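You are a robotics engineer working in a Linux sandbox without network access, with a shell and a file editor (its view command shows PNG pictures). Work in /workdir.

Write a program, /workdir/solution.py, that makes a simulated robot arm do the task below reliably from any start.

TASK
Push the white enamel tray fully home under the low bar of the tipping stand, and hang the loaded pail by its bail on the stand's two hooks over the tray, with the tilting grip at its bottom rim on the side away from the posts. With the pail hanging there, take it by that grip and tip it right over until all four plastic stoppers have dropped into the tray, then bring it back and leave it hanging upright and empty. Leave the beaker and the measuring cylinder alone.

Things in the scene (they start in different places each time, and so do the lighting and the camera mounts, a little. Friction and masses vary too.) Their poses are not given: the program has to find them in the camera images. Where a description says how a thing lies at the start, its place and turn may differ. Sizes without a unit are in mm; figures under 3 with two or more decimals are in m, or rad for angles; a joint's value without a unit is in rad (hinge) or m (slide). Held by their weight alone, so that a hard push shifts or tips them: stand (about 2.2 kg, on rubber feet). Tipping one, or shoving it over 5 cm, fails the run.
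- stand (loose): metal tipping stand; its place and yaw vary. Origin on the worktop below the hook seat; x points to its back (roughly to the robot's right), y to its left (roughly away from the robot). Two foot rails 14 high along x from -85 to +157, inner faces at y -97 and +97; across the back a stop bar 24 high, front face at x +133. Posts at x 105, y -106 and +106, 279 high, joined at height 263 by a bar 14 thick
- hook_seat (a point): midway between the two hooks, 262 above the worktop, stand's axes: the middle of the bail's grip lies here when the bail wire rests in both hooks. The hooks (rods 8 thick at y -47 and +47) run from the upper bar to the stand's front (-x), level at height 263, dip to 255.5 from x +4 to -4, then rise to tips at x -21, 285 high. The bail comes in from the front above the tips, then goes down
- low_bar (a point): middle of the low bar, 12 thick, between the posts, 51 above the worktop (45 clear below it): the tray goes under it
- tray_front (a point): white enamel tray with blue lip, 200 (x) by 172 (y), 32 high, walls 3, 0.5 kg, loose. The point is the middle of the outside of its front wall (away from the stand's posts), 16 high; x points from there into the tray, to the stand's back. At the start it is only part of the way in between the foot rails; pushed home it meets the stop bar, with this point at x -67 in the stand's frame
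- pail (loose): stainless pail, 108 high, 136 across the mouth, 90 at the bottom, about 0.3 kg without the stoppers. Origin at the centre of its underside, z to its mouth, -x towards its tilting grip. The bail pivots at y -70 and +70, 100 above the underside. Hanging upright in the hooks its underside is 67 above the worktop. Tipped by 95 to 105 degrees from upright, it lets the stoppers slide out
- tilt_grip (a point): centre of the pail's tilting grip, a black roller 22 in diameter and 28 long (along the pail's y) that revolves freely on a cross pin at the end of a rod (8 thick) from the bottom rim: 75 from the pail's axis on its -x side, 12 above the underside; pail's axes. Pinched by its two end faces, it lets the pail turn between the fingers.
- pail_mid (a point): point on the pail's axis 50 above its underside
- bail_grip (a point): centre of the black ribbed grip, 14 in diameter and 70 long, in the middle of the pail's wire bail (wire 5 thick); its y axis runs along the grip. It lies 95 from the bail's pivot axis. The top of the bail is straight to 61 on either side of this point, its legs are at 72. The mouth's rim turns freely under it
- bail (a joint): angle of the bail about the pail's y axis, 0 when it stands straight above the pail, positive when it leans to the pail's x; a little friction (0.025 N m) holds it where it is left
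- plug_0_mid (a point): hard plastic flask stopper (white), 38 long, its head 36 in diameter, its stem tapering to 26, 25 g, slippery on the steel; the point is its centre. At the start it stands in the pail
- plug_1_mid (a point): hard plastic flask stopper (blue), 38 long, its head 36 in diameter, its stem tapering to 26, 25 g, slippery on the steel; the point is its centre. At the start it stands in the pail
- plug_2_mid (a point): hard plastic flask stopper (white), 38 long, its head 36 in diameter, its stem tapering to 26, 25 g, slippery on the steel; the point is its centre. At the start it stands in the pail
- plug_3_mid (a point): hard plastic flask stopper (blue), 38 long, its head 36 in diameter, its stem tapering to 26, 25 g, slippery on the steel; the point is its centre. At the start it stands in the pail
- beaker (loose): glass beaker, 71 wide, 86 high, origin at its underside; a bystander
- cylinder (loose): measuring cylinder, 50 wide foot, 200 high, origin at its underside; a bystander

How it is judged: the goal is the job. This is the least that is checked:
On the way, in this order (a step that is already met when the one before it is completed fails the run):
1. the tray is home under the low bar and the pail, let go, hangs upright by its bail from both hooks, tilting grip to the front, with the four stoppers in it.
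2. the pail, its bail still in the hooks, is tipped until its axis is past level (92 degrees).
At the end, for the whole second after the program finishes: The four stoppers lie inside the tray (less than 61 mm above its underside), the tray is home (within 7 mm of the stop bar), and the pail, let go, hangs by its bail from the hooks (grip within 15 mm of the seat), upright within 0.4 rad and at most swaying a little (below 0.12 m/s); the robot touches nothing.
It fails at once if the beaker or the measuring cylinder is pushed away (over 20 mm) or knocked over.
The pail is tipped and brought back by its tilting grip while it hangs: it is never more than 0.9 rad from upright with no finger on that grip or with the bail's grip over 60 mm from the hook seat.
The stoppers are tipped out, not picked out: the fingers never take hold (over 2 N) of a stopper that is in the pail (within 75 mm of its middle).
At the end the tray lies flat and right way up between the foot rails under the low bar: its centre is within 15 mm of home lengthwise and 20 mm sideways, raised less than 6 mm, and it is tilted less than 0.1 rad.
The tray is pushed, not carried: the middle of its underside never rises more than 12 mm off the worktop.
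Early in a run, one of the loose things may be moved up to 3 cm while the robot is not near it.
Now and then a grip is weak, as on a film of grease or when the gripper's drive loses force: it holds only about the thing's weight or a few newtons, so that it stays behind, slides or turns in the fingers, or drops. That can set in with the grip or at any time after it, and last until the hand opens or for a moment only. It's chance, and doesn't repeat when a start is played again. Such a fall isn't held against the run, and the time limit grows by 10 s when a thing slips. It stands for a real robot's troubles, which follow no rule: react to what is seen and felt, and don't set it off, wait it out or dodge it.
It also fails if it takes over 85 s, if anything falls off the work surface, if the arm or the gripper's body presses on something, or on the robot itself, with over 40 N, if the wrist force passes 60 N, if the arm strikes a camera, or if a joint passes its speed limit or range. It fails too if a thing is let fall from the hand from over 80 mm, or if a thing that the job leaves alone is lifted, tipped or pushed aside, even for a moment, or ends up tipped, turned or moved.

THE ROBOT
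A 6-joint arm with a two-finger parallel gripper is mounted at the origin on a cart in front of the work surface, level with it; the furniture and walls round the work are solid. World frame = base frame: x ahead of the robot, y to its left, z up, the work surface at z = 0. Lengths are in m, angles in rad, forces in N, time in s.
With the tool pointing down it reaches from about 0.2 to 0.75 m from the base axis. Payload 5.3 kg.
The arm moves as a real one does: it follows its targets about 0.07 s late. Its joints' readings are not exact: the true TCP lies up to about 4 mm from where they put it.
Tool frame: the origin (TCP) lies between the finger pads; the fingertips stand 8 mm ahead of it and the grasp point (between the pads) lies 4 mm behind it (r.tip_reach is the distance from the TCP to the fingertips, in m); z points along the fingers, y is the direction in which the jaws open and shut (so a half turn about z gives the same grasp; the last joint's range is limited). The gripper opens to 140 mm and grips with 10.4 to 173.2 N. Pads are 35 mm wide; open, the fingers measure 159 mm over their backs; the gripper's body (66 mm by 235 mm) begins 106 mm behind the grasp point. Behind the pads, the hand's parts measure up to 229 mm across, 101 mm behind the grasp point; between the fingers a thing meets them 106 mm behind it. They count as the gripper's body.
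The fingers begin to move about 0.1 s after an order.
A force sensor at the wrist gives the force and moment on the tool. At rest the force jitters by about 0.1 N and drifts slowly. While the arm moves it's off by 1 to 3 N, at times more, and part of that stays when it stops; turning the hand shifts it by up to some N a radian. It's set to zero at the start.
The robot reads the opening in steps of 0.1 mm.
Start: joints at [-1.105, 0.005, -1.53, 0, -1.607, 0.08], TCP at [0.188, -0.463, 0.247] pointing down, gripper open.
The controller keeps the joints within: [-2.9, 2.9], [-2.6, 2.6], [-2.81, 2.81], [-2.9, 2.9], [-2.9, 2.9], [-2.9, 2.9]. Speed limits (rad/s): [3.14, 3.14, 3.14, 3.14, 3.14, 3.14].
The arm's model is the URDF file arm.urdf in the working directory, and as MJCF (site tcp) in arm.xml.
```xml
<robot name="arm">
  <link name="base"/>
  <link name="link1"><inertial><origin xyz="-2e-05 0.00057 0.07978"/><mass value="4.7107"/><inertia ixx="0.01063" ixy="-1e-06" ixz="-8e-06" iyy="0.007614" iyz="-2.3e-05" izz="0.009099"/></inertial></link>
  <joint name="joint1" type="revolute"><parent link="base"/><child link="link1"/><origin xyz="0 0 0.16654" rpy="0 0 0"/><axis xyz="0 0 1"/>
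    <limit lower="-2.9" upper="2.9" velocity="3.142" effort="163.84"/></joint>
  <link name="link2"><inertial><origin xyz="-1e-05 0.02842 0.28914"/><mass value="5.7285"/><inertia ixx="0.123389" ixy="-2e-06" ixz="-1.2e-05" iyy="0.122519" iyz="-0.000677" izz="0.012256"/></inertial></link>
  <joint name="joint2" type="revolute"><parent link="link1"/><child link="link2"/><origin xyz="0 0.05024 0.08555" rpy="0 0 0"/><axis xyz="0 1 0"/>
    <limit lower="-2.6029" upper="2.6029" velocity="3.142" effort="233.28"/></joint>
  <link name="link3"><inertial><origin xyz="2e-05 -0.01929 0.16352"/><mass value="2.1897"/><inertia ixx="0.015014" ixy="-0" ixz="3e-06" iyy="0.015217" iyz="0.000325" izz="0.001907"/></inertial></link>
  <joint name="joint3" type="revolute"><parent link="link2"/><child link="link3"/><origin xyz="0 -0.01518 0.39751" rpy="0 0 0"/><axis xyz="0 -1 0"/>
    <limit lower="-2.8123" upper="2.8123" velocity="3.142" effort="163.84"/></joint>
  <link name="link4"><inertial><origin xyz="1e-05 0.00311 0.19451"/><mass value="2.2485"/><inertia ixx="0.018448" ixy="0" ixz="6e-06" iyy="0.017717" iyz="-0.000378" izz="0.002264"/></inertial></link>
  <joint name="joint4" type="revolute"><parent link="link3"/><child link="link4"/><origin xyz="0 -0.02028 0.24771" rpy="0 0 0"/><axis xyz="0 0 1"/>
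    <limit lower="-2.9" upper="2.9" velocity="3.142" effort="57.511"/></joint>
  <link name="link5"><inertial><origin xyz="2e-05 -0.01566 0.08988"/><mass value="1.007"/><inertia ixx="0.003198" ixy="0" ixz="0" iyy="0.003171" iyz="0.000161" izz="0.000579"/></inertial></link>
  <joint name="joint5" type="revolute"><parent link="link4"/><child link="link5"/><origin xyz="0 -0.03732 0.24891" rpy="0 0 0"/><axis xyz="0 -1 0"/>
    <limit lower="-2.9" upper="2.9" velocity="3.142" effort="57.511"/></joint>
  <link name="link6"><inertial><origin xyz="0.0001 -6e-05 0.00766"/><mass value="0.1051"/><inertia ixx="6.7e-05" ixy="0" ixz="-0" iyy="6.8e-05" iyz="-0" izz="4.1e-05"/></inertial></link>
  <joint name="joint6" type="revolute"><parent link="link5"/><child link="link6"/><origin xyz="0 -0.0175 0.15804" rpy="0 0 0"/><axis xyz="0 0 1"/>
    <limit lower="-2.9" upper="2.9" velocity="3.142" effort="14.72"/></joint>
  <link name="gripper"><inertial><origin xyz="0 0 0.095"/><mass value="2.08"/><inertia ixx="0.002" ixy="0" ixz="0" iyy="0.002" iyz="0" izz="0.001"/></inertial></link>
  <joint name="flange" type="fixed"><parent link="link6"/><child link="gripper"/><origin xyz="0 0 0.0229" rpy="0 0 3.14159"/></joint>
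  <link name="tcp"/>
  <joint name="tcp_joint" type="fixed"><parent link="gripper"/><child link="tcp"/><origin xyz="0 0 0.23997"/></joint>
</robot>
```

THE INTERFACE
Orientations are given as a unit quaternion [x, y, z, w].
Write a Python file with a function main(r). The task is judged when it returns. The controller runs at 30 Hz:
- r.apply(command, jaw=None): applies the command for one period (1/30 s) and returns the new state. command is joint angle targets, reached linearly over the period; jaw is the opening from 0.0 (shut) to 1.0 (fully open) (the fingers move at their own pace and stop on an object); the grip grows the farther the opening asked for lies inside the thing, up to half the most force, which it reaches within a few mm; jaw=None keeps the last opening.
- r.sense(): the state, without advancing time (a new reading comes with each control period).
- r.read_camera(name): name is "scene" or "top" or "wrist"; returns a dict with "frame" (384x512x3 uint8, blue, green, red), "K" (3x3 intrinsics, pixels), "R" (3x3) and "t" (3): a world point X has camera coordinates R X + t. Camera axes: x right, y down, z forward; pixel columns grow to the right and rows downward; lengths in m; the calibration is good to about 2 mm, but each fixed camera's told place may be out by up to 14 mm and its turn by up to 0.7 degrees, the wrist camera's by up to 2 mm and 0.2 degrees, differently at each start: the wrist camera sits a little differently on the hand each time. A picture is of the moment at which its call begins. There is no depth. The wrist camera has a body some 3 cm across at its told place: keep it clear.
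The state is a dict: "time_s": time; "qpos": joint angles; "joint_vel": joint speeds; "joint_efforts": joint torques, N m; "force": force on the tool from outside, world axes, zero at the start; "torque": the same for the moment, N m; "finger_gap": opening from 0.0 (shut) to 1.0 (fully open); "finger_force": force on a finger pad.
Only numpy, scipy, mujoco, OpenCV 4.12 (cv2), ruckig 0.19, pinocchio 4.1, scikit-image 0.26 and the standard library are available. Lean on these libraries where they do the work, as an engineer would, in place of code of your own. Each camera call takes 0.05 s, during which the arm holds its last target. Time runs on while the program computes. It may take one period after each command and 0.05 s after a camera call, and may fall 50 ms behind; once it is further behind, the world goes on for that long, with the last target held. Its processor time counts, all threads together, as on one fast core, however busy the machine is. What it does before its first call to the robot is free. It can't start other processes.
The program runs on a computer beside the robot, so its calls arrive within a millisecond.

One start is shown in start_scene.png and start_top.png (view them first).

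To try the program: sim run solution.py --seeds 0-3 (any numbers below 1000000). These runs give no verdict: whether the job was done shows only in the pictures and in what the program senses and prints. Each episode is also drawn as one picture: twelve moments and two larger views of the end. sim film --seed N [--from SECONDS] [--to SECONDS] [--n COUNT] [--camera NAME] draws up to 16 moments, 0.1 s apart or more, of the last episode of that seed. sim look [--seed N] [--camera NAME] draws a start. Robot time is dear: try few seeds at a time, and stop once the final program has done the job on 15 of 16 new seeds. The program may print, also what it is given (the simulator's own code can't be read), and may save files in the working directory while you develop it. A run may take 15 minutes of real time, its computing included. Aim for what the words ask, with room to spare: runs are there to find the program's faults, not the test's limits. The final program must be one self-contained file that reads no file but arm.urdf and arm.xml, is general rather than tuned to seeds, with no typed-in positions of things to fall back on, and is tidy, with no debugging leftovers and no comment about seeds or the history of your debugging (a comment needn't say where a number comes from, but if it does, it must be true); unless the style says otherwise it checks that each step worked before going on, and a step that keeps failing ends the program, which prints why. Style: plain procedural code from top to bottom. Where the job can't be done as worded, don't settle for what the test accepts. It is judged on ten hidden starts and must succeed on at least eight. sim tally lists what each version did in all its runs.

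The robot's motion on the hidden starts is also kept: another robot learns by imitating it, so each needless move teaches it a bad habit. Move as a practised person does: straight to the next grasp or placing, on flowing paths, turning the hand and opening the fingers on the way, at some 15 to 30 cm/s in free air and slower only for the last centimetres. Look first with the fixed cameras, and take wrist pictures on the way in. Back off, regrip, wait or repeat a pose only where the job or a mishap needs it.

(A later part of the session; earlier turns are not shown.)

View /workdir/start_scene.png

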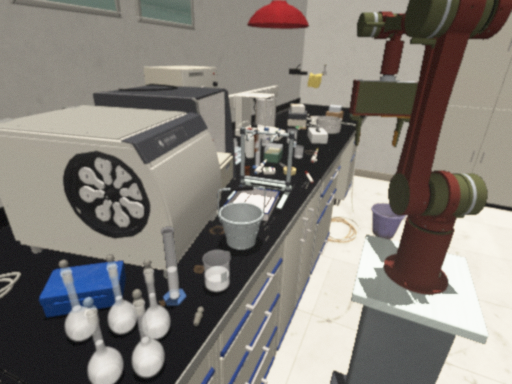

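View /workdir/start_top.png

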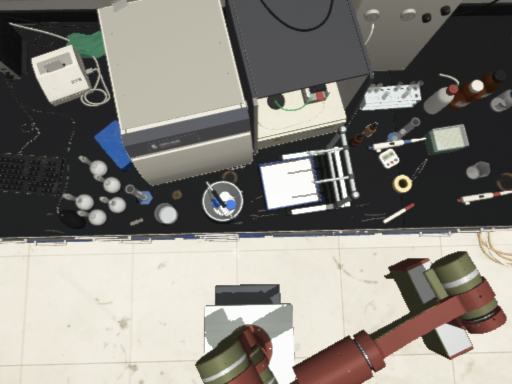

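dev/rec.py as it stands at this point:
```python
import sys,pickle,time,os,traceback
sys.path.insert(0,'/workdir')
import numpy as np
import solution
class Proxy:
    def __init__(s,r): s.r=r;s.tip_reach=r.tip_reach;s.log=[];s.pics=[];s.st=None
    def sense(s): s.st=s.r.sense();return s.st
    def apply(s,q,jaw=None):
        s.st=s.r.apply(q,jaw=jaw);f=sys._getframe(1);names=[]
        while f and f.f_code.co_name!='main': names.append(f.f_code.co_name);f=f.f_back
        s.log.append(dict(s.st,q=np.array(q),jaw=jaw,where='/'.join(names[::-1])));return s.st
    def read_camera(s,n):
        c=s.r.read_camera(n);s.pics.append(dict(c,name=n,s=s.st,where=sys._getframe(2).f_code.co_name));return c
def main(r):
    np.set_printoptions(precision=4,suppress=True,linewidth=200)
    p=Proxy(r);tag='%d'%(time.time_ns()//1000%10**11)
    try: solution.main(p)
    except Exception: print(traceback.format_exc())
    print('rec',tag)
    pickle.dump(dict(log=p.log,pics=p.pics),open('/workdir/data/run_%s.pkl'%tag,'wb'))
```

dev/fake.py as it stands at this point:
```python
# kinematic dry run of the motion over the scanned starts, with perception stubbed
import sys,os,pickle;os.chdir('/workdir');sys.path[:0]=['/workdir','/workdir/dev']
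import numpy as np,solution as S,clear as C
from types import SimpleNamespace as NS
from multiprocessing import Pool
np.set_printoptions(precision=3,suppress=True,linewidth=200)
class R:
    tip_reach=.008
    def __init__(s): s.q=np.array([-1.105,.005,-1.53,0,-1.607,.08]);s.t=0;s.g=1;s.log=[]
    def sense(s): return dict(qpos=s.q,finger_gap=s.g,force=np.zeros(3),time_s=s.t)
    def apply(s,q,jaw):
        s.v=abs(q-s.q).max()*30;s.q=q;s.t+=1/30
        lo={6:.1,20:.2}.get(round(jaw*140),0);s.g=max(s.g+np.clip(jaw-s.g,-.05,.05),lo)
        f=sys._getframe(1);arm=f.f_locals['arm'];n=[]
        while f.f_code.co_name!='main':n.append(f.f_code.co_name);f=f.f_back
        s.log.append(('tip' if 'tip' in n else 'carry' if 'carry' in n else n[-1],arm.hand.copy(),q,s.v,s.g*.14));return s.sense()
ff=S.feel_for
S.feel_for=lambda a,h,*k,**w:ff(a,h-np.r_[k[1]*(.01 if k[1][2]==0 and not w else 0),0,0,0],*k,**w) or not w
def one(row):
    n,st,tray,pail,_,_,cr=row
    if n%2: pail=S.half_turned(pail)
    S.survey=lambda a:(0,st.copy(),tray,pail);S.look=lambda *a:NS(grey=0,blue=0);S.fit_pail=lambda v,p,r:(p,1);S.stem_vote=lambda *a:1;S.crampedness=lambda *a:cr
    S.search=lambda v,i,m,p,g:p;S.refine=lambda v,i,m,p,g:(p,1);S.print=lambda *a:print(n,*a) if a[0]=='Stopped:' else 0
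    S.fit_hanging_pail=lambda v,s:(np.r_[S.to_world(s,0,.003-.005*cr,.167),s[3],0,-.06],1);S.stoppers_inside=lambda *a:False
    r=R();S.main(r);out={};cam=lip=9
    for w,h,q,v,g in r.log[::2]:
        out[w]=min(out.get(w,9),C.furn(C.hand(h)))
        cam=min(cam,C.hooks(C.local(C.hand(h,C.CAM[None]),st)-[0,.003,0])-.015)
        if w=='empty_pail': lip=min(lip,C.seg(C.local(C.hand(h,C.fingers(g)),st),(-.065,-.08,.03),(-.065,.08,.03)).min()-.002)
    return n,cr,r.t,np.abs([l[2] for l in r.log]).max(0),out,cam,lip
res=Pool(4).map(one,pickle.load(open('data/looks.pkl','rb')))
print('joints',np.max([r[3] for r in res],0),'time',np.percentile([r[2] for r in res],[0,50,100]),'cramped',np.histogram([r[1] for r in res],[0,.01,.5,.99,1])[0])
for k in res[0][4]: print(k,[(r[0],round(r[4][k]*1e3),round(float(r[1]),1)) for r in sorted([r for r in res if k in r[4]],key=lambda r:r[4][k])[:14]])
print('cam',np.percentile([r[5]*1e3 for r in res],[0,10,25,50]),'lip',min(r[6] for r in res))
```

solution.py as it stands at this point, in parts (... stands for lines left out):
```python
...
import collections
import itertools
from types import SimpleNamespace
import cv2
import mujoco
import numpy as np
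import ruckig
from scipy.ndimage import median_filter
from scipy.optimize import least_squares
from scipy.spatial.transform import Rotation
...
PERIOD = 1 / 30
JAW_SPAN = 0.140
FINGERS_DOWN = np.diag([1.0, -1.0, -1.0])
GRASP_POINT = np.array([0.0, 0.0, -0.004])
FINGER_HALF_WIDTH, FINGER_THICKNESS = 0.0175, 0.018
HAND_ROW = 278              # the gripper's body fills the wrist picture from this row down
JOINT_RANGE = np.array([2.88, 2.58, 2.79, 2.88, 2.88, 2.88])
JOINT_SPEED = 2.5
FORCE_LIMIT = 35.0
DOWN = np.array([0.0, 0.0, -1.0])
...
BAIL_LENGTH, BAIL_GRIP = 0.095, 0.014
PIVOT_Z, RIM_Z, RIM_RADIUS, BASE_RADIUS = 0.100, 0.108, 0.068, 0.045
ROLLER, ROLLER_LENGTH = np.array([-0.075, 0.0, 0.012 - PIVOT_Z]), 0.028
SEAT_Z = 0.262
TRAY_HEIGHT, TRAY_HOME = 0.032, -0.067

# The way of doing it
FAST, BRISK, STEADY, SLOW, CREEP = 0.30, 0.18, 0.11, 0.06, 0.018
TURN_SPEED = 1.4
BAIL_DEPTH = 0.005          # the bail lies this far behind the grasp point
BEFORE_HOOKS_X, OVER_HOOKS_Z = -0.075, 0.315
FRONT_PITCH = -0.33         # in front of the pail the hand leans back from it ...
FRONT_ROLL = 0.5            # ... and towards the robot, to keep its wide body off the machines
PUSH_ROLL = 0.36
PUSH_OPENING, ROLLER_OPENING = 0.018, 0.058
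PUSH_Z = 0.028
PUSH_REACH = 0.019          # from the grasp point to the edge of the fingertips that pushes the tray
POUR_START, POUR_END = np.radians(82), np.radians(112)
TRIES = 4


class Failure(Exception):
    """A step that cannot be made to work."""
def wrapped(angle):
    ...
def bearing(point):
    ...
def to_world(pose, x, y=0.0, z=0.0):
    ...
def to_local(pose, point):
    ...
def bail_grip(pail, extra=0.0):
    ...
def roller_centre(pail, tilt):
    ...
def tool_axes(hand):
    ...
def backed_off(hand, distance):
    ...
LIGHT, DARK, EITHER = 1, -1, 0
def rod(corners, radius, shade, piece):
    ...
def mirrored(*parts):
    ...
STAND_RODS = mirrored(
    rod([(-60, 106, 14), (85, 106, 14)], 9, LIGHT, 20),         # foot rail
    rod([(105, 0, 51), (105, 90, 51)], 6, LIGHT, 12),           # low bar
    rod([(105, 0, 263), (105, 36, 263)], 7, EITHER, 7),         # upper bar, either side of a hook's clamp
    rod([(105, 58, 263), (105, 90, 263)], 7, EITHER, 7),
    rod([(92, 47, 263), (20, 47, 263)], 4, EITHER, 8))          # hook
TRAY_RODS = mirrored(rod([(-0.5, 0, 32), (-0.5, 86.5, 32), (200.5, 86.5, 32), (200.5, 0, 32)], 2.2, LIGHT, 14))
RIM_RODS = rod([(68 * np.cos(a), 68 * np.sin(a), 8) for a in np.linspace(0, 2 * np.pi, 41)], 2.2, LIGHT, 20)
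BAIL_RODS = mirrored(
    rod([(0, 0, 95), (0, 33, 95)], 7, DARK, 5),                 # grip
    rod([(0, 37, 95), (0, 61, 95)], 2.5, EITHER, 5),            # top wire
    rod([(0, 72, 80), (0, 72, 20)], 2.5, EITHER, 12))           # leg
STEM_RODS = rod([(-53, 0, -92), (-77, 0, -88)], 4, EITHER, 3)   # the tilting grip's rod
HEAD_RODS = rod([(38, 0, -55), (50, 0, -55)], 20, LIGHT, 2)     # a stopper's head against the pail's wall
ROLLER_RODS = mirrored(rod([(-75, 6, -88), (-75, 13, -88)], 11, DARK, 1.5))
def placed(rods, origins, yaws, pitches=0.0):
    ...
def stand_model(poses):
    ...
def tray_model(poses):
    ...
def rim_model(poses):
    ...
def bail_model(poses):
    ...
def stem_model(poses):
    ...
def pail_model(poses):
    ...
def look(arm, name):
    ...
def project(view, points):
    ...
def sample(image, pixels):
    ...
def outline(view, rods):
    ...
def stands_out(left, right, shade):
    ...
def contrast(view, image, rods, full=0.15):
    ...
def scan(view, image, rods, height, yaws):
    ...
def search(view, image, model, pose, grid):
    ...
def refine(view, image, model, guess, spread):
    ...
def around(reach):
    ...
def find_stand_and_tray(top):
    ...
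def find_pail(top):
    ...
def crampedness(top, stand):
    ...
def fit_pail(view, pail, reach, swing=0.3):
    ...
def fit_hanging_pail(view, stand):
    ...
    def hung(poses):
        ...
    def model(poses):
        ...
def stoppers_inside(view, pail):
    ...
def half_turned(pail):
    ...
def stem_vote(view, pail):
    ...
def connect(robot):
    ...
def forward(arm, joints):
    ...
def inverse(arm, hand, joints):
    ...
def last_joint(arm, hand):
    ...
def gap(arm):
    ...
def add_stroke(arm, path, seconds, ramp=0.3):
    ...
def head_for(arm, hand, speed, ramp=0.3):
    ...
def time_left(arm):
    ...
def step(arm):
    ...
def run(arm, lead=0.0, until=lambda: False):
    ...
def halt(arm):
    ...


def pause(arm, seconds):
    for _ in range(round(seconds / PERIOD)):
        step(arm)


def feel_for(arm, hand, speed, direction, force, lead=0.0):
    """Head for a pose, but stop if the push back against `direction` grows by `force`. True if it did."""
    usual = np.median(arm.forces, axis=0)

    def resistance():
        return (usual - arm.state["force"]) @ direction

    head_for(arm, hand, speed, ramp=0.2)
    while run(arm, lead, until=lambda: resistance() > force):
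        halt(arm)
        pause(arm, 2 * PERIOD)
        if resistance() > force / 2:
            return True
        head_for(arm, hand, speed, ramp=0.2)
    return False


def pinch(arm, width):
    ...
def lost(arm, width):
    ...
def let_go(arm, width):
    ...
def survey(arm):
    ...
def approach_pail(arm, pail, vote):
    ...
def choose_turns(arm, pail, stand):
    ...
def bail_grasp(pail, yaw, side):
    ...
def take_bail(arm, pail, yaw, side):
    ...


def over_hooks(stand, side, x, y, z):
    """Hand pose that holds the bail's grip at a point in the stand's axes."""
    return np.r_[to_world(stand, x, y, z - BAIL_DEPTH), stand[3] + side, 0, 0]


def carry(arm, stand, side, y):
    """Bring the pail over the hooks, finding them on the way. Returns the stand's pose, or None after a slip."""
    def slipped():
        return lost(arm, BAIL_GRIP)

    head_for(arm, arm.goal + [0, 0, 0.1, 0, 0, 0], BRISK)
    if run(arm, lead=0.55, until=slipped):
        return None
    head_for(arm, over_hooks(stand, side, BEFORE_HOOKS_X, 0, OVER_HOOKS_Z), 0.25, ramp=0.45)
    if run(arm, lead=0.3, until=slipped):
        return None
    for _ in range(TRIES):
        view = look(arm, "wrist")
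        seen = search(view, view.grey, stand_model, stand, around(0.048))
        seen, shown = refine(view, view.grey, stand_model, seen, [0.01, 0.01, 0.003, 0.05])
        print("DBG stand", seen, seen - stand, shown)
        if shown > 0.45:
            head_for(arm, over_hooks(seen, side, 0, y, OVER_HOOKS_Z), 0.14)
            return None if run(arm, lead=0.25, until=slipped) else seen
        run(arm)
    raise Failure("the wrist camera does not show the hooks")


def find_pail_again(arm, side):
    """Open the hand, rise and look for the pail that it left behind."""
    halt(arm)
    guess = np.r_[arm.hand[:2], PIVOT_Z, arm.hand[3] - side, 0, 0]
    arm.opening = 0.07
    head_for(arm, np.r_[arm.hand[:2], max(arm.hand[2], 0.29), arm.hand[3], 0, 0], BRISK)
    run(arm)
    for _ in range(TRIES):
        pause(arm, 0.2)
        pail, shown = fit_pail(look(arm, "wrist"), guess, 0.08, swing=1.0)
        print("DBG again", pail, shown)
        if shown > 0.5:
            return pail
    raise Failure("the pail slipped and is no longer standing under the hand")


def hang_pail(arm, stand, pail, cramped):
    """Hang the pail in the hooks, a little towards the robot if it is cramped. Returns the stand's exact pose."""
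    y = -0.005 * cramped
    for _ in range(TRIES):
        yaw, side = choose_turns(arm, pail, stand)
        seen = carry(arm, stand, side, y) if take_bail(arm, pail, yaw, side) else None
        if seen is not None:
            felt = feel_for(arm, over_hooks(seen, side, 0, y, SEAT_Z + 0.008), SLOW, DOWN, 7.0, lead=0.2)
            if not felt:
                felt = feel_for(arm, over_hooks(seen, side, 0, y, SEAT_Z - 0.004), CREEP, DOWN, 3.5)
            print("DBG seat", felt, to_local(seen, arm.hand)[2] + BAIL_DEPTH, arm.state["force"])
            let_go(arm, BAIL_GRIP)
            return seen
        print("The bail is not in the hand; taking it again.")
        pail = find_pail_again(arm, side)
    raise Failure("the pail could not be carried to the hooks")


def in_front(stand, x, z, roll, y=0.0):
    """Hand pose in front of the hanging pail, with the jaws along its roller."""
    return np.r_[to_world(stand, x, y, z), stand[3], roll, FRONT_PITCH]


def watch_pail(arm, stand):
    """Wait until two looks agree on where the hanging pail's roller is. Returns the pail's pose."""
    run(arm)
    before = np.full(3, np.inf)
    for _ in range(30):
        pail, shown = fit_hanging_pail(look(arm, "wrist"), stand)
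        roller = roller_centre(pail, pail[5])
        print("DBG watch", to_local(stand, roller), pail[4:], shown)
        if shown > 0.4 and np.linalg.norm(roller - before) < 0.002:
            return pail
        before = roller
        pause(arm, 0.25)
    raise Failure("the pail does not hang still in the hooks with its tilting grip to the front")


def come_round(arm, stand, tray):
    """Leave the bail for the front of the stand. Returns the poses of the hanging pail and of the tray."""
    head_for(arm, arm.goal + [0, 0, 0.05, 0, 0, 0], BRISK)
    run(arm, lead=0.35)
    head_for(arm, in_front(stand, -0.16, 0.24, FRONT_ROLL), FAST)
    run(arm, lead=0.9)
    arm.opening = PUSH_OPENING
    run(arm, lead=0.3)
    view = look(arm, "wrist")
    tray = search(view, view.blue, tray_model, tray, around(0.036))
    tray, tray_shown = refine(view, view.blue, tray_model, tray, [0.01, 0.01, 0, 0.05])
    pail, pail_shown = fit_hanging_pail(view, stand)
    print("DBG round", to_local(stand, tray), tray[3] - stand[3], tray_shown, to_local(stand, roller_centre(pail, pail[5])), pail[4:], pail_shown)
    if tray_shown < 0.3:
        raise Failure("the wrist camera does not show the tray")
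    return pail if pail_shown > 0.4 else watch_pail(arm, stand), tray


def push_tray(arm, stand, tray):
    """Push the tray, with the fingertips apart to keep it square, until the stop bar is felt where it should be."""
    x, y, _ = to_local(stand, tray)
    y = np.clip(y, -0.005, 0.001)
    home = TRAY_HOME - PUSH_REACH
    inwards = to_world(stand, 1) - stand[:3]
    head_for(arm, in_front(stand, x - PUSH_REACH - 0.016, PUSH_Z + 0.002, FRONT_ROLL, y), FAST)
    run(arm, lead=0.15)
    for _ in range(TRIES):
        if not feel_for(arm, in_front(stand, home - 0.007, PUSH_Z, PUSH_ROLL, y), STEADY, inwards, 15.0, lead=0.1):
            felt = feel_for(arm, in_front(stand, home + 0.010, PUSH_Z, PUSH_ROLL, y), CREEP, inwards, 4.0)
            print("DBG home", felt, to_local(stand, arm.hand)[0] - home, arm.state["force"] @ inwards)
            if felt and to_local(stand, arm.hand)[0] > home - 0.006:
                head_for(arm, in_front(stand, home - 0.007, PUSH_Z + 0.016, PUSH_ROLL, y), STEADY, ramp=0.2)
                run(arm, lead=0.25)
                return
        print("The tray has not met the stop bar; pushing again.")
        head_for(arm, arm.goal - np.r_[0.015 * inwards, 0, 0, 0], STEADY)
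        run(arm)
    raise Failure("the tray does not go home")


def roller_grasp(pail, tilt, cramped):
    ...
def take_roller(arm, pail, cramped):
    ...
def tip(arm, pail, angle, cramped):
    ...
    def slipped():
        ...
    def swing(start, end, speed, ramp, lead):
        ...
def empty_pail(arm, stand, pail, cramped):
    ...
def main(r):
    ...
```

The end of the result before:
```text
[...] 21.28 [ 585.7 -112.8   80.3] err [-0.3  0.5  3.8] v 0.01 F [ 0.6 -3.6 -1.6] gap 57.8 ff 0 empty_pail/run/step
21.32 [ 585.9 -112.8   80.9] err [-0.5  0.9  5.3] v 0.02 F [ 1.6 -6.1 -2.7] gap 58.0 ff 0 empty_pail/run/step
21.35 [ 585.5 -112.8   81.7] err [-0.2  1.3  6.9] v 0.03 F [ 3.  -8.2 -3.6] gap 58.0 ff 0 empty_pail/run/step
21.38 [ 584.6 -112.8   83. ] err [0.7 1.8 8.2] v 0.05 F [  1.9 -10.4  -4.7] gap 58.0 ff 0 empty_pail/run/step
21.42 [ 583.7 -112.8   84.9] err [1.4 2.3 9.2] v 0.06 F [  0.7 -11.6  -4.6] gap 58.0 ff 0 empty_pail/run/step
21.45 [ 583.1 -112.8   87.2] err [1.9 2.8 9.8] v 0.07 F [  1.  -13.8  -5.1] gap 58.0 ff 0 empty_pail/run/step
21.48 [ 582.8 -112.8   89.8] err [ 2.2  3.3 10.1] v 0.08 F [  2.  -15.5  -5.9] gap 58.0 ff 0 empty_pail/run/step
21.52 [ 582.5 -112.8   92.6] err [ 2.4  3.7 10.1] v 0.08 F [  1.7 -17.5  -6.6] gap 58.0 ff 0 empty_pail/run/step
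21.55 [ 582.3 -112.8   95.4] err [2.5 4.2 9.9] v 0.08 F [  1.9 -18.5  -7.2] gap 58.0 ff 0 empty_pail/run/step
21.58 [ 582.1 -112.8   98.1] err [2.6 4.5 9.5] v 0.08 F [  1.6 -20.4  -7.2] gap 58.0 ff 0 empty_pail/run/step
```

```bash
cd /workdir; python3 - <<'E'
s=open('solution.py').read()
def rep(a,b,n=1):
    global s
    assert s.count(a)==n,(a,s.count(a));s=s.replace(a,b)
rep('0.11, 0.06, 0.018','0.11, 0.06, 0.013')
rep('PUSH_REACH = 0.019','PUSH_REACH = 0.016')
rep('home - 0.007, PUSH_Z, PUSH_ROLL, y)','home - 0.006, PUSH_Z, PUSH_ROLL, y)')
rep('CREEP, inwards, 4.0)','CREEP, inwards, 3.5)')
rep('''def feel_for(arm, hand, speed, direction, force, lead=0.0):
    """Head for a pose, but stop if the push back against `direction` grows by `force`. True if it did."""''','''def feel_for(arm, hand, speed, direction, force, lead=0.0, until=lambda: False):
    """Head for a pose, but stop if the push back against `direction` grows by `force`. True if it stopped."""''')
rep('until=lambda: resistance() > force):','until=lambda: resistance() > force or until()):')
rep('if resistance() > force / 2:','if resistance() > force / 2 or until():')
a=s.index('def carry(');b=s.index('def in_front')
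s=s[:a]+'''def carry(arm, stand, side, y):
    """Bring the pail over the hooks, finding them on the way. Returns the stand's pose, or None after a slip."""
    def slipped():
        return lost(arm, BAIL_GRIP)

    head_for(arm, arm.goal + [0, 0, 0.1, 0, 0, 0], BRISK)
    if run(arm, lead=0.55, until=slipped):
        return None
    head_for(arm, over_hooks(stand, side, BEFORE_HOOKS_X, 0, OVER_HOOKS_Z), 0.25, ramp=0.45)
    if run(arm, lead=0.3, until=slipped):
        return None
    for _ in range(TRIES):
        view = look(arm, "wrist")
        seen = search(view, view.grey, stand_model, stand, around(0.048))
        seen, shown = refine(view, view.grey, stand_model, seen, [0.01, 0.01, 0.003, 0.05])
        print("DBG stand", seen, seen - stand, shown)
        if shown > 0.45:
            head_for(arm, over_hooks(seen, side, 0, y, OVER_HOOKS_Z), 0.14)
            fell_short = run(arm, lead=0.25, until=slipped) and to_local(seen, arm.hand)[0] < -0.01
            return None if fell_short else seen
        run(arm)
    raise Failure("the wrist camera does not show the hooks")


def lower_into_hooks(arm, stand, side, y):
    """Go down until the hooks take the weight, or the bail has slipped into them, and let go."""
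    def slipped():
        return lost(arm, BAIL_GRIP)

    if not feel_for(arm, over_hooks(stand, side, 0, y, SEAT_Z + 0.006), SLOW, DOWN, 7.0, 0.15, slipped):
        feel_for(arm, over_hooks(stand, side, 0, y, SEAT_Z - 0.005), CREEP, DOWN, 3.5, 0, slipped)
    print("DBG seat", to_local(stand, arm.hand)[2] + BAIL_DEPTH, arm.state["force"])
    let_go(arm, BAIL_GRIP)


def find_pail_again(arm, side):
    """Open the hand, rise and look for the pail that it left behind."""
    guess = np.r_[arm.hand[:2], PIVOT_Z, arm.hand[3] - side, 0, 0]
    halt(arm)
    arm.opening = 0.09
    head_for(arm, np.r_[guess[:2], max(arm.hand[2], 0.29), guess[3] + side, 0, 0], BRISK)
    run(arm)
    for _ in range(TRIES):
        pause(arm, 0.2)
        pail, shown = fit_pail(look(arm, "wrist"), guess, 0.08, swing=1.0)
        print("DBG again", pail, shown)
        if shown > 0.5:
            return pail
    raise Failure("the pail slipped and is no longer standing under the hand")


def hang_pail(arm, stand, pail, cramped):
    """Hang the pail in the hooks, a little towards the robot if it is cramped. Returns the stand's exact pose."""
    y = -0.005 * cramped
    for _ in range(TRIES):
        yaw, side = choose_turns(arm, pail, stand)
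        seen = carry(arm, stand, side, y) if take_bail(arm, pail, yaw, side) else None
        if seen is not None:
            lower_into_hooks(arm, seen, side, y)
            return seen
        print("The bail is not in the hand; taking it again.")
        pail = find_pail_again(arm, side)
    raise Failure("the pail could not be carried to the hooks")


'''+s[b:]
a=s.index('def watch_pail');b=s.index('def come_round')
s=s[:a]+'''def watch_pail(arm, stand):
    """Wait until the hanging pail is seen to be still. Returns its pose."""
    run(arm)
    rollers = collections.deque(maxlen=3)
    for _ in range(80):
        pail, shown = fit_hanging_pail(look(arm, "wrist"), stand)
        rollers.append(roller_centre(pail, pail[5]) if shown > 0.4 else np.full(3, np.nan))
        print("DBG watch", round(arm.state["time_s"], 1), to_local(stand, roller_centre(pail, pail[5])), pail[4:], shown)
        if len(rollers) == 3 and np.ptp(rollers, axis=0).max() < 0.004:
            return pail
        pause(arm, 0.2)
    raise Failure("the pail does not hang still in the hooks with its tilting grip to the front")


'''+s[b:]
rep('in_front(stand, -0.16, 0.24, FRONT_ROLL), FAST)','in_front(stand, *WATCH_AT, FRONT_ROLL), FAST)')
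rep('PUSH_ROLL = 0.36\n','PUSH_ROLL = 0.36\nWATCH_AT = (-0.16, 0.24)    # x and z, in the stand\'s axes, from which the wrist camera sees pail, roller and tray\n')
a=s.index('def tip(');b=s.index('def main')
s=s[:a]+'''def swing(arm, pail, cramped, start, end, speed, ramp, lead=0.0):
    """Lead the roller round the bail's pivots from one tilt of the pail to another. False after a slip."""
    add_stroke(arm, lambda s: roller_grasp(pail, start + s * (end - start), cramped), abs(end - start) / speed, ramp)
    return not run(arm, lead, until=lambda: lost(arm, ROLLER_LENGTH))


def pour(arm, pail, cramped, angle):
    """Tip the pail, slowly while the stoppers slide out. False after a slip."""
    if not (swing(arm, pail, cramped, pail[5], POUR_START, speed=1.2, ramp=0.4, lead=0.4)
            and swing(arm, pail, cramped, POUR_START, angle, speed=0.35, ramp=0.3)):
        return False
    pause(arm, 0.3)
    look(arm, "wrist")  # DBG
    return not lost(arm, ROLLER_LENGTH)


def empty_pail(arm, stand, pail, cramped):
    """Tip the pail by its roller until it is seen to be empty, and leave it hanging."""
    held, angle, empty = take_roller(arm, pail, cramped), POUR_END, False
    for _ in range(TRIES):
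        poured = held and pour(arm, pail, cramped, angle)
        held = poured and swing(arm, pail, cramped, angle, pail[5], speed=1.4, ramp=0.45)
        if not held:
            print("The roller is not in the hand; standing back until the pail is still.")
            halt(arm)
            arm.opening = ROLLER_OPENING
            head_for(arm, in_front(stand, *WATCH_AT, FRONT_ROLL), BRISK)
            pail = watch_pail(arm, stand)
        empty = poured and not stoppers_inside(look(arm, "wrist"), pail)
        if empty:
            break
        if held:
            print("A stopper is still in the pail; tipping it farther.")
            angle = POUR_END + 0.1
        else:
            head_for(arm, in_front(stand, -0.105, 0.075, PUSH_ROLL), BRISK)
            run(arm, lead=0.3)
            held = take_roller(arm, pail, cramped)
    if held:
        let_go(arm, ROLLER_LENGTH)
        head_for(arm, arm.goal + [0, 0, 0.03, 0, 0, 0], STEADY)
        run(arm)
    if not empty:
        raise Failure("the pail could not be emptied")


'''+s[b:]
open('solution.py','w').write(s)
E
cat > dev/mkslip.sh <<'E'
# usage: mkslip.sh name stage delay : forces the jaws 4 mm wider than the thing for 0.25 s, `delay` s into a stage
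cat > /workdir/dev/slip_$1.py <<F
import sys;sys.path.insert(0,'/workdir/dev')
import rec
apply0=rec.Proxy.apply
def apply(s,q,jaw=None):
    w=s.log[-1]['where'] if s.log else '';t=s.st['time_s']
    if not hasattr(s,'t0') and '$2' in w: s.t0=t+$3
    if hasattr(s,'t0') and s.t0<=t<s.t0+.2: jaw=jaw+.012/.14
    return apply0(s,q,jaw)
rec.Proxy.apply=apply
main=rec.main
F
E
sh dev/mkslip.sh a carry 0.1; sh dev/mkslip.sh b carry 1.0;  sh dev/mkslip.sh c pour 1.3; sh dev/mkslip.sh d pour 3.7
sed -i "s/'tip' if 'tip' in n/'tip' if 'swing' in n/" dev/fake.py; sed -i "s/=='tip'/ in('tip','pour')/" dev/trayfit.py
(sim run dev/slip_a.py --seeds 30 >/tmp/oa; sim run dev/slip_b.py --seeds 31 >/tmp/ob) & (sim run dev/slip_c.py --seeds 32 >/tmp/oc; sim run dev/slip_d.py --seeds 33 >/tmp/od) & wait; cat /tmp/o[abcd]
```

```text
seed 30: ran (16.94 s, 0.09 s of it while the program computed)
  peaks (forces smoothed over 0.04 s; joint_speed as a share of its limit): {'wrist_N': 28.66, 'joint_speed': 0.76}
  printed:
    DBG cramped 0.0
    DBG approach [ 0.5152  0.0506  0.1005 -1.5388 -0.3111  0.    ] 0.7220066833496094 0.7 2.5694265
    DBG take [ 0.5111  0.0463  0.1013 -1.532  -0.31    0.    ] 0.8943722699139569
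    The bail is not in the hand; taking it again.
    DBG again [ 0.5093  0.0449  0.1    -1.5259 -0.0223  0.    ] 0.8451009776494275
    DBG take [ 0.5095  0.045   0.0995 -1.5277 -0.0209  0.    ] 0.8507813589913504
    DBG stand [ 0.5648 -0.2197  0.0031 -1.2706] [-0.0063 -0.0081  0.0031 -0.0049] 0.90100783
    DBG seat 0.25911666666666666 [-1.8573 -0.2263  1.8592]
    DBG round [-0.1311  0.0113  0.    ] -0.036797497377428545 0.6208409468332926 [-0.0695  0.0024  0.0737] [-0.0143 -0.0464] 0.54109675
    Stopped: the hand ran into something
    rec 22068949359
seed 30 drawn, picture: /workdir/pics/film_44_30.png
1 run
seed 31: ran (8.41 s, 0.12 s of it while the program computed)
  peaks (forces smoothed over 0.04 s; joint_speed as a share of its limit): {'wrist_N': 6.09, 'joint_speed': 0.78}
  printed:
    DBG cramped 0.0
    DBG approach [ 0.5245  0.0353  0.1012 -0.5796 -0.3604  0.    ] 0.84323025 1.7893683 2.5876155
    DBG take [ 0.5237  0.0344  0.1011 -0.5772 -0.3514  0.    ] 0.8912173134940011
    The bail is not in the hand; taking it again.
    DBG again [ 0.5297 -0.1108  0.0997 -1.7382 -0.1496  0.    ] 0.1313116486008103
    DBG again [ 0.5143 -0.0317  0.1016 -1.8078  0.6697  0.    ] 0.34924949424854224
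    DBG again [ 0.5382 -0.1193  0.1008 -1.1751 -0.1201  0.    ] 0.17813334593901764
    DBG again [ 0.5094 -0.0846  0.1006 -1.7009  0.102   0.    ] 0.1620147808178051
    Stopped: the pail slipped and is no longer standing under the hand
    rec 22118063965
seed 31 drawn, picture: /workdir/pics/film_46_31.png
1 run
seed 32: ran (17.06 s, 0.11 s of it while the program computed)
  peaks (forces smoothed over 0.04 s; joint_speed as a share of its limit): {'wrist_N': 22.34, 'joint_speed': 0.76}
  printed:
    DBG cramped 0.42857142857142694
    DBG approach [ 0.498   0.0049  0.103  -0.1902 -0.3899  0.    ] 0.6461987962909773 -1.3397909 -0.47766018
    DBG take [ 0.4968  0.0007  0.102   2.9288  0.3924 -0.    ] 0.8812593354119195
    DBG stand [ 0.569  -0.2271  0.0034 -1.3464] [-0.0004 -0.0224  0.0034  0.0088] 0.8697381921716638
    DBG seat 0.2680304012345678 [-0.7182  0.0612 -0.1947]
    DBG round [-0.1551  0.0087  0.    ] -0.011574523635989431 0.6124964820014106 [-0.0681  0.0012  0.0793] [-0.002  -0.0745] 0.7413052
    The tray has not met the stop bar; pushing again.
    The tray has not met the stop bar; pushing again.
    The tray has not met the stop bar; pushing again.
    The tray has not met the stop bar; pushing again.
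    Stopped: the tray does not go home
    rec 22068945887
seed 32 drawn, picture: /workdir/pics/film_45_32.png
1 run
seed 33: ran (41.83 s, 0.17 s of it while the program computed)
  peaks (forces smoothed over 0.04 s; joint_speed as a share of its limit): {'wrist_N': 23.04, 'joint_speed': 0.77}
  printed:
    DBG cramped 0.0
    DBG approach [ 0.4696  0.1056  0.1002  1.2836 -0.1578  0.    ] 0.8355983659332874 0.920956 -1.8282213
    DBG take [ 0.4676  0.1036  0.1003 -1.8416  0.1664 -0.    ] 0.7382395608084542
    DBG stand [ 0.5694 -0.2865  0.002  -1.3756] [-0.0021  0.0011  0.002   0.002 ] 0.86622095
    DBG seat 0.25955 [-1.3551 -0.1224  1.1187]
    DBG round [-0.1362  0.0001  0.    ] -0.00798465854668251 0.6422327391955317 [-0.0672 -0.0005  0.0749] [-0.0293 -0.0554] 0.7685217
    DBG home True -0.0010166666666666796 -12.637500491930519
    The roller is not in the hand; standing back until the pail is still.
    DBG watch 20.5 [-0.0928  0.0072  0.1001] [-0.0172  0.2494] 0.081437044
    DBG watch 20.8 [-0.0716  0.001   0.0788] [-0.0303 -0.0056] 0.39715198
    DBG watch 21.0 [-0.1144  0.0005  0.1045] [0.2274 0.2291] 0.47689795
    DBG watch 21.3 [-0.0923  0.0063  0.0986] [-0.0075  0.2288] 0.13273425
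    DBG watch 21.5 [-0.035   0.0003  0.0676] [-0.2279 -0.1949] 0.60022324
    DBG watch 21.8 [-0.1204  0.0008  0.109 ] [0.2651 0.2656] 0.6806056
    DBG watch 22.0 [-0.0273  0.0007  0.0647] [-0.2679 -0.2341] 0.6582182
    DBG watch 22.3 [-0.0927  0.0057  0.098 ] [0.0005 0.224 ] 0.11308657
    DBG watch 22.5 [-0.1129  0.001   0.1024] [0.2198 0.217 ] 0.47193697
    DBG watch 22.8 [-0.063   0.001   0.0751] [-0.079  -0.0495] 0.7173072
    DBG watch 23.0 [-0.0865  0.0063  0.0968] [-0.0528  0.2076] 0.10780247
    DBG watch 23.3 [-0.091   0.0013  0.086 ] [0.0948 0.0823] 0.578433
    DBG watch 23.5 [-0.09    0.0009  0.0873] [0.0759 0.0928] 0.6653183
    DBG watch 23.8 [-0.0929  0.0064  0.1016] [-0.0244  0.2622] 0.12202358
    DBG watch 24.0 [-0.0632  0.0012  0.0734] [-0.0616 -0.0654] 0.7079815
    DBG watch 24.3 [-0.1056  0.0011  0.0965] [0.1767 0.1718] 0.4595901
    DBG watch 24.5 [-0.0891  0.005   0.1072] [-0.1011  0.3171] 0.28313845
    DBG watch 24.8 [-0.0362  0.0011  0.0653] [-0.2189 -0.1915] 0.63147813
    DBG watch 25.0 [-0.0961  0.0012  0.0917] [0.1723 0.0559] 0.5468274
    DBG watch 25.3 [-0.031   0.0007  0.0657] [-0.2443 -0.2194] 0.61519545
    DBG watch 25.5 [-0.0885  0.0041  0.1045] [-0.0902  0.2914] 0.24552727
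    DBG watch 25.8 [-0.089   0.0018  0.0822] [0.1238 0.0267] 0.53192085
    DBG watch 26.0 [-0.0623  0.0007  0.0753] [-0.0857 -0.0509] 0.71670395
    DBG watch 26.3 [-0.0923  0.006   0.0968] [0.0054 0.2106] 0.13248041
    DBG watch 26.5 [-0.0897  0.001   0.0868] [0.0769 0.0871] 0.6315789
    DBG watch 26.8 [-0.0833  0.0009  0.0835] [0.0379 0.0545] 0.4705112
    DBG watch 27.0 [-0.0926  0.0058  0.0975] [0.0025 0.2194] 0.14141269
    DBG watch 27.3 [-0.0632  0.0015  0.0726] [-0.0606 -0.067 ] 0.7164918
    DBG watch 27.5 [-0.0967  0.0012  0.0904] [0.1238 0.1199] 0.5054457
    DBG watch 27.8 [-0.0873  0.0043  0.1036] [-0.0954  0.2803] 0.21460892
    DBG watch 28.0 [-0.0406  0.0018  0.0647] [-0.1841 -0.1803] 0.5411902
    DBG watch 28.3 [-0.102   0.0014  0.0934] [0.1543 0.1515] 0.49918246
    DBG watch 28.5 [-0.0312  0.0008  0.0648] [-0.2394 -0.222 ] 0.63144815
    DBG watch 28.8 [-0.0191  0.0012  0.0611] [-0.2978 -0.2869] 0.7863023
    DBG watch 29.0 [-0.0978  0.0012  0.0911] [0.1295 0.1268] 0.48459655
    DBG watch 29.3 [-0.0512  0.0018  0.0674] [-0.1246 -0.1292] 0.7657915
    DBG watch 29.5 [-0.0884  0.0049  0.104 ] [-0.0878  0.2863] 0.20651506
    DBG watch 29.8 [-0.0862  0.001   0.0848] [0.0588 0.0658] 0.658719
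    DBG watch 30.0 [-0.0747  0.0009  0.0794] [-0.008   0.0053] 0.37149373
    DBG watch 30.3 [-0.0883  0.0043  0.1052] [-0.0956  0.296 ] 0.28789815
    DBG watch 30.5 [-0.0643  0.0016  0.0728] [-0.0518 -0.0643] 0.47493243
    DBG watch 30.8 [-0.0881  0.001   0.0858] [0.0692 0.0772] 0.6500074
    DBG watch 31.0 [-0.0874  0.0039  0.1021] [-0.0839  0.2641] 0.2824945
    DBG watch 31.3 [-0.0456  0.0018  0.0656] [-0.1533 -0.1586] 0.7696984
    DBG watch 31.5 [-0.0918  0.0012  0.0871] [0.0972 0.0905] 0.63825566
    DBG watch 31.8 [-0.0305  0.0011  0.0635] [-0.2353 -0.233 ] 0.6297855
    DBG watch 32.0 [-0.0305  0.0012  0.0634] [-0.2374 -0.2314] 0.63303787
    DBG watch 32.3 [-0.0906  0.001   0.087 ] [0.0875 0.0866] 0.5867858
    DBG watch 32.5 [-0.0482  0.0017  0.0667] [-0.1437 -0.1418] 0.75655806
    DBG watch 32.8 [-0.0191  0.0014  0.0602] [-0.2977 -0.2872] 0.779344
    DBG watch 33.0 [-0.0819  0.001   0.082 ] [0.0385 0.0374] 0.3905349
    DBG watch 33.3 [-0.0636  0.0015  0.0729] [-0.0587 -0.0642] 0.7430365
    DBG watch 33.5 [-0.0871  0.0039  0.101 ] [-0.0798  0.2539] 0.2729266
    DBG watch 33.8 [-0.0701  0.001   0.0775] [-0.0334 -0.0193] 0.38578263
    DBG watch 34.0 [-0.0772  0.0009  0.0799] [0.0123 0.0123] 0.36842105
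    DBG watch 34.3 [-0.0219  0.0012  0.0617] [-0.2814 -0.2749] 0.7748136
    DBG watch 34.5 [-0.053   0.0015  0.0691] [-0.1182 -0.1172] 0.79437804
    DBG watch 34.8 [-0.0825  0.001   0.0824] [0.0416 0.0417] 0.4454204
    DBG watch 35.0 [-0.032   0.0016  0.0625] [-0.2274 -0.2252] 0.65126765
    DBG watch 35.3 [-0.0394  0.0018  0.064 ] [-0.1876 -0.189 ] 0.6163742
    DBG watch 35.5 [-0.0826  0.001   0.0824] [0.0408 0.0431] 0.46344215
    DBG watch 35.8 [-0.0449  0.0019  0.0654] [-0.1601 -0.1598] 0.7801002
    DBG watch 36.0 [-0.031   0.0013  0.0631] [-0.2335 -0.2294] 0.64023244
    DBG watch 36.3 [-0.0771  0.001   0.0798] [0.0111 0.0124] 0.37299535
    DBG watch 36.5 [-0.059   0.0011  0.0722] [-0.0911 -0.0804] 0.7735945
    DBG watch 36.8 [-0.0281  0.001   0.0631] [-0.2478 -0.2444] 0.6345604
    DBG watch 37.0 [-0.0688  0.0012  0.0767] [-0.0382 -0.0284] 0.39530465
    DBG watch 37.3 [-0.0683  0.0012  0.0762] [-0.0398 -0.033 ] 0.3805297
    DBG watch 37.5 [-0.0303  0.0013  0.0629] [-0.2366 -0.234 ] 0.6436325
    DBG watch 37.8 [-0.0556  0.0016  0.0693] [-0.1027 -0.1051] 0.80863357
    DBG watch 38.0 [-0.0734  0.0011  0.0784] [-0.0121 -0.0045] 0.36905065
    DBG watch 38.3 [-0.0364  0.0015  0.0638] [-0.2045 -0.2036] 0.61291045
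    DBG watch 38.5 [-0.0471  0.0018  0.0662] [-0.1483 -0.1481] 0.78775984
    DBG watch 38.8 [-0.0734  0.001   0.0783] [-0.011  -0.0062] 0.4188174
    DBG watch 39.0 [-0.0448  0.0019  0.0655] [-0.1598 -0.1605] 0.7851666
    DBG watch 39.3 [-0.0406  0.0018  0.0639] [-0.1832 -0.1815] 0.6338896
    DBG watch 39.5 [-0.0708  0.0011  0.0772] [-0.0269 -0.0186] 0.40069875
    DBG watch 39.8 [-0.0535  0.0014  0.0693] [-0.1156 -0.1146] 0.78071094
    DBG watch 40.0 [-0.0383  0.0015  0.0644] [-0.1938 -0.1938] 0.6237902
    DBG watch 40.3 [-0.0639  0.0013  0.0735] [-0.0592 -0.0602] 0.7348639
    Stopped: the pail does not hang still in the hooks with its tilting grip to the front
    rec 22123932659
seed 33 drawn, picture: /workdir/pics/film_47_33.png
1 run
```

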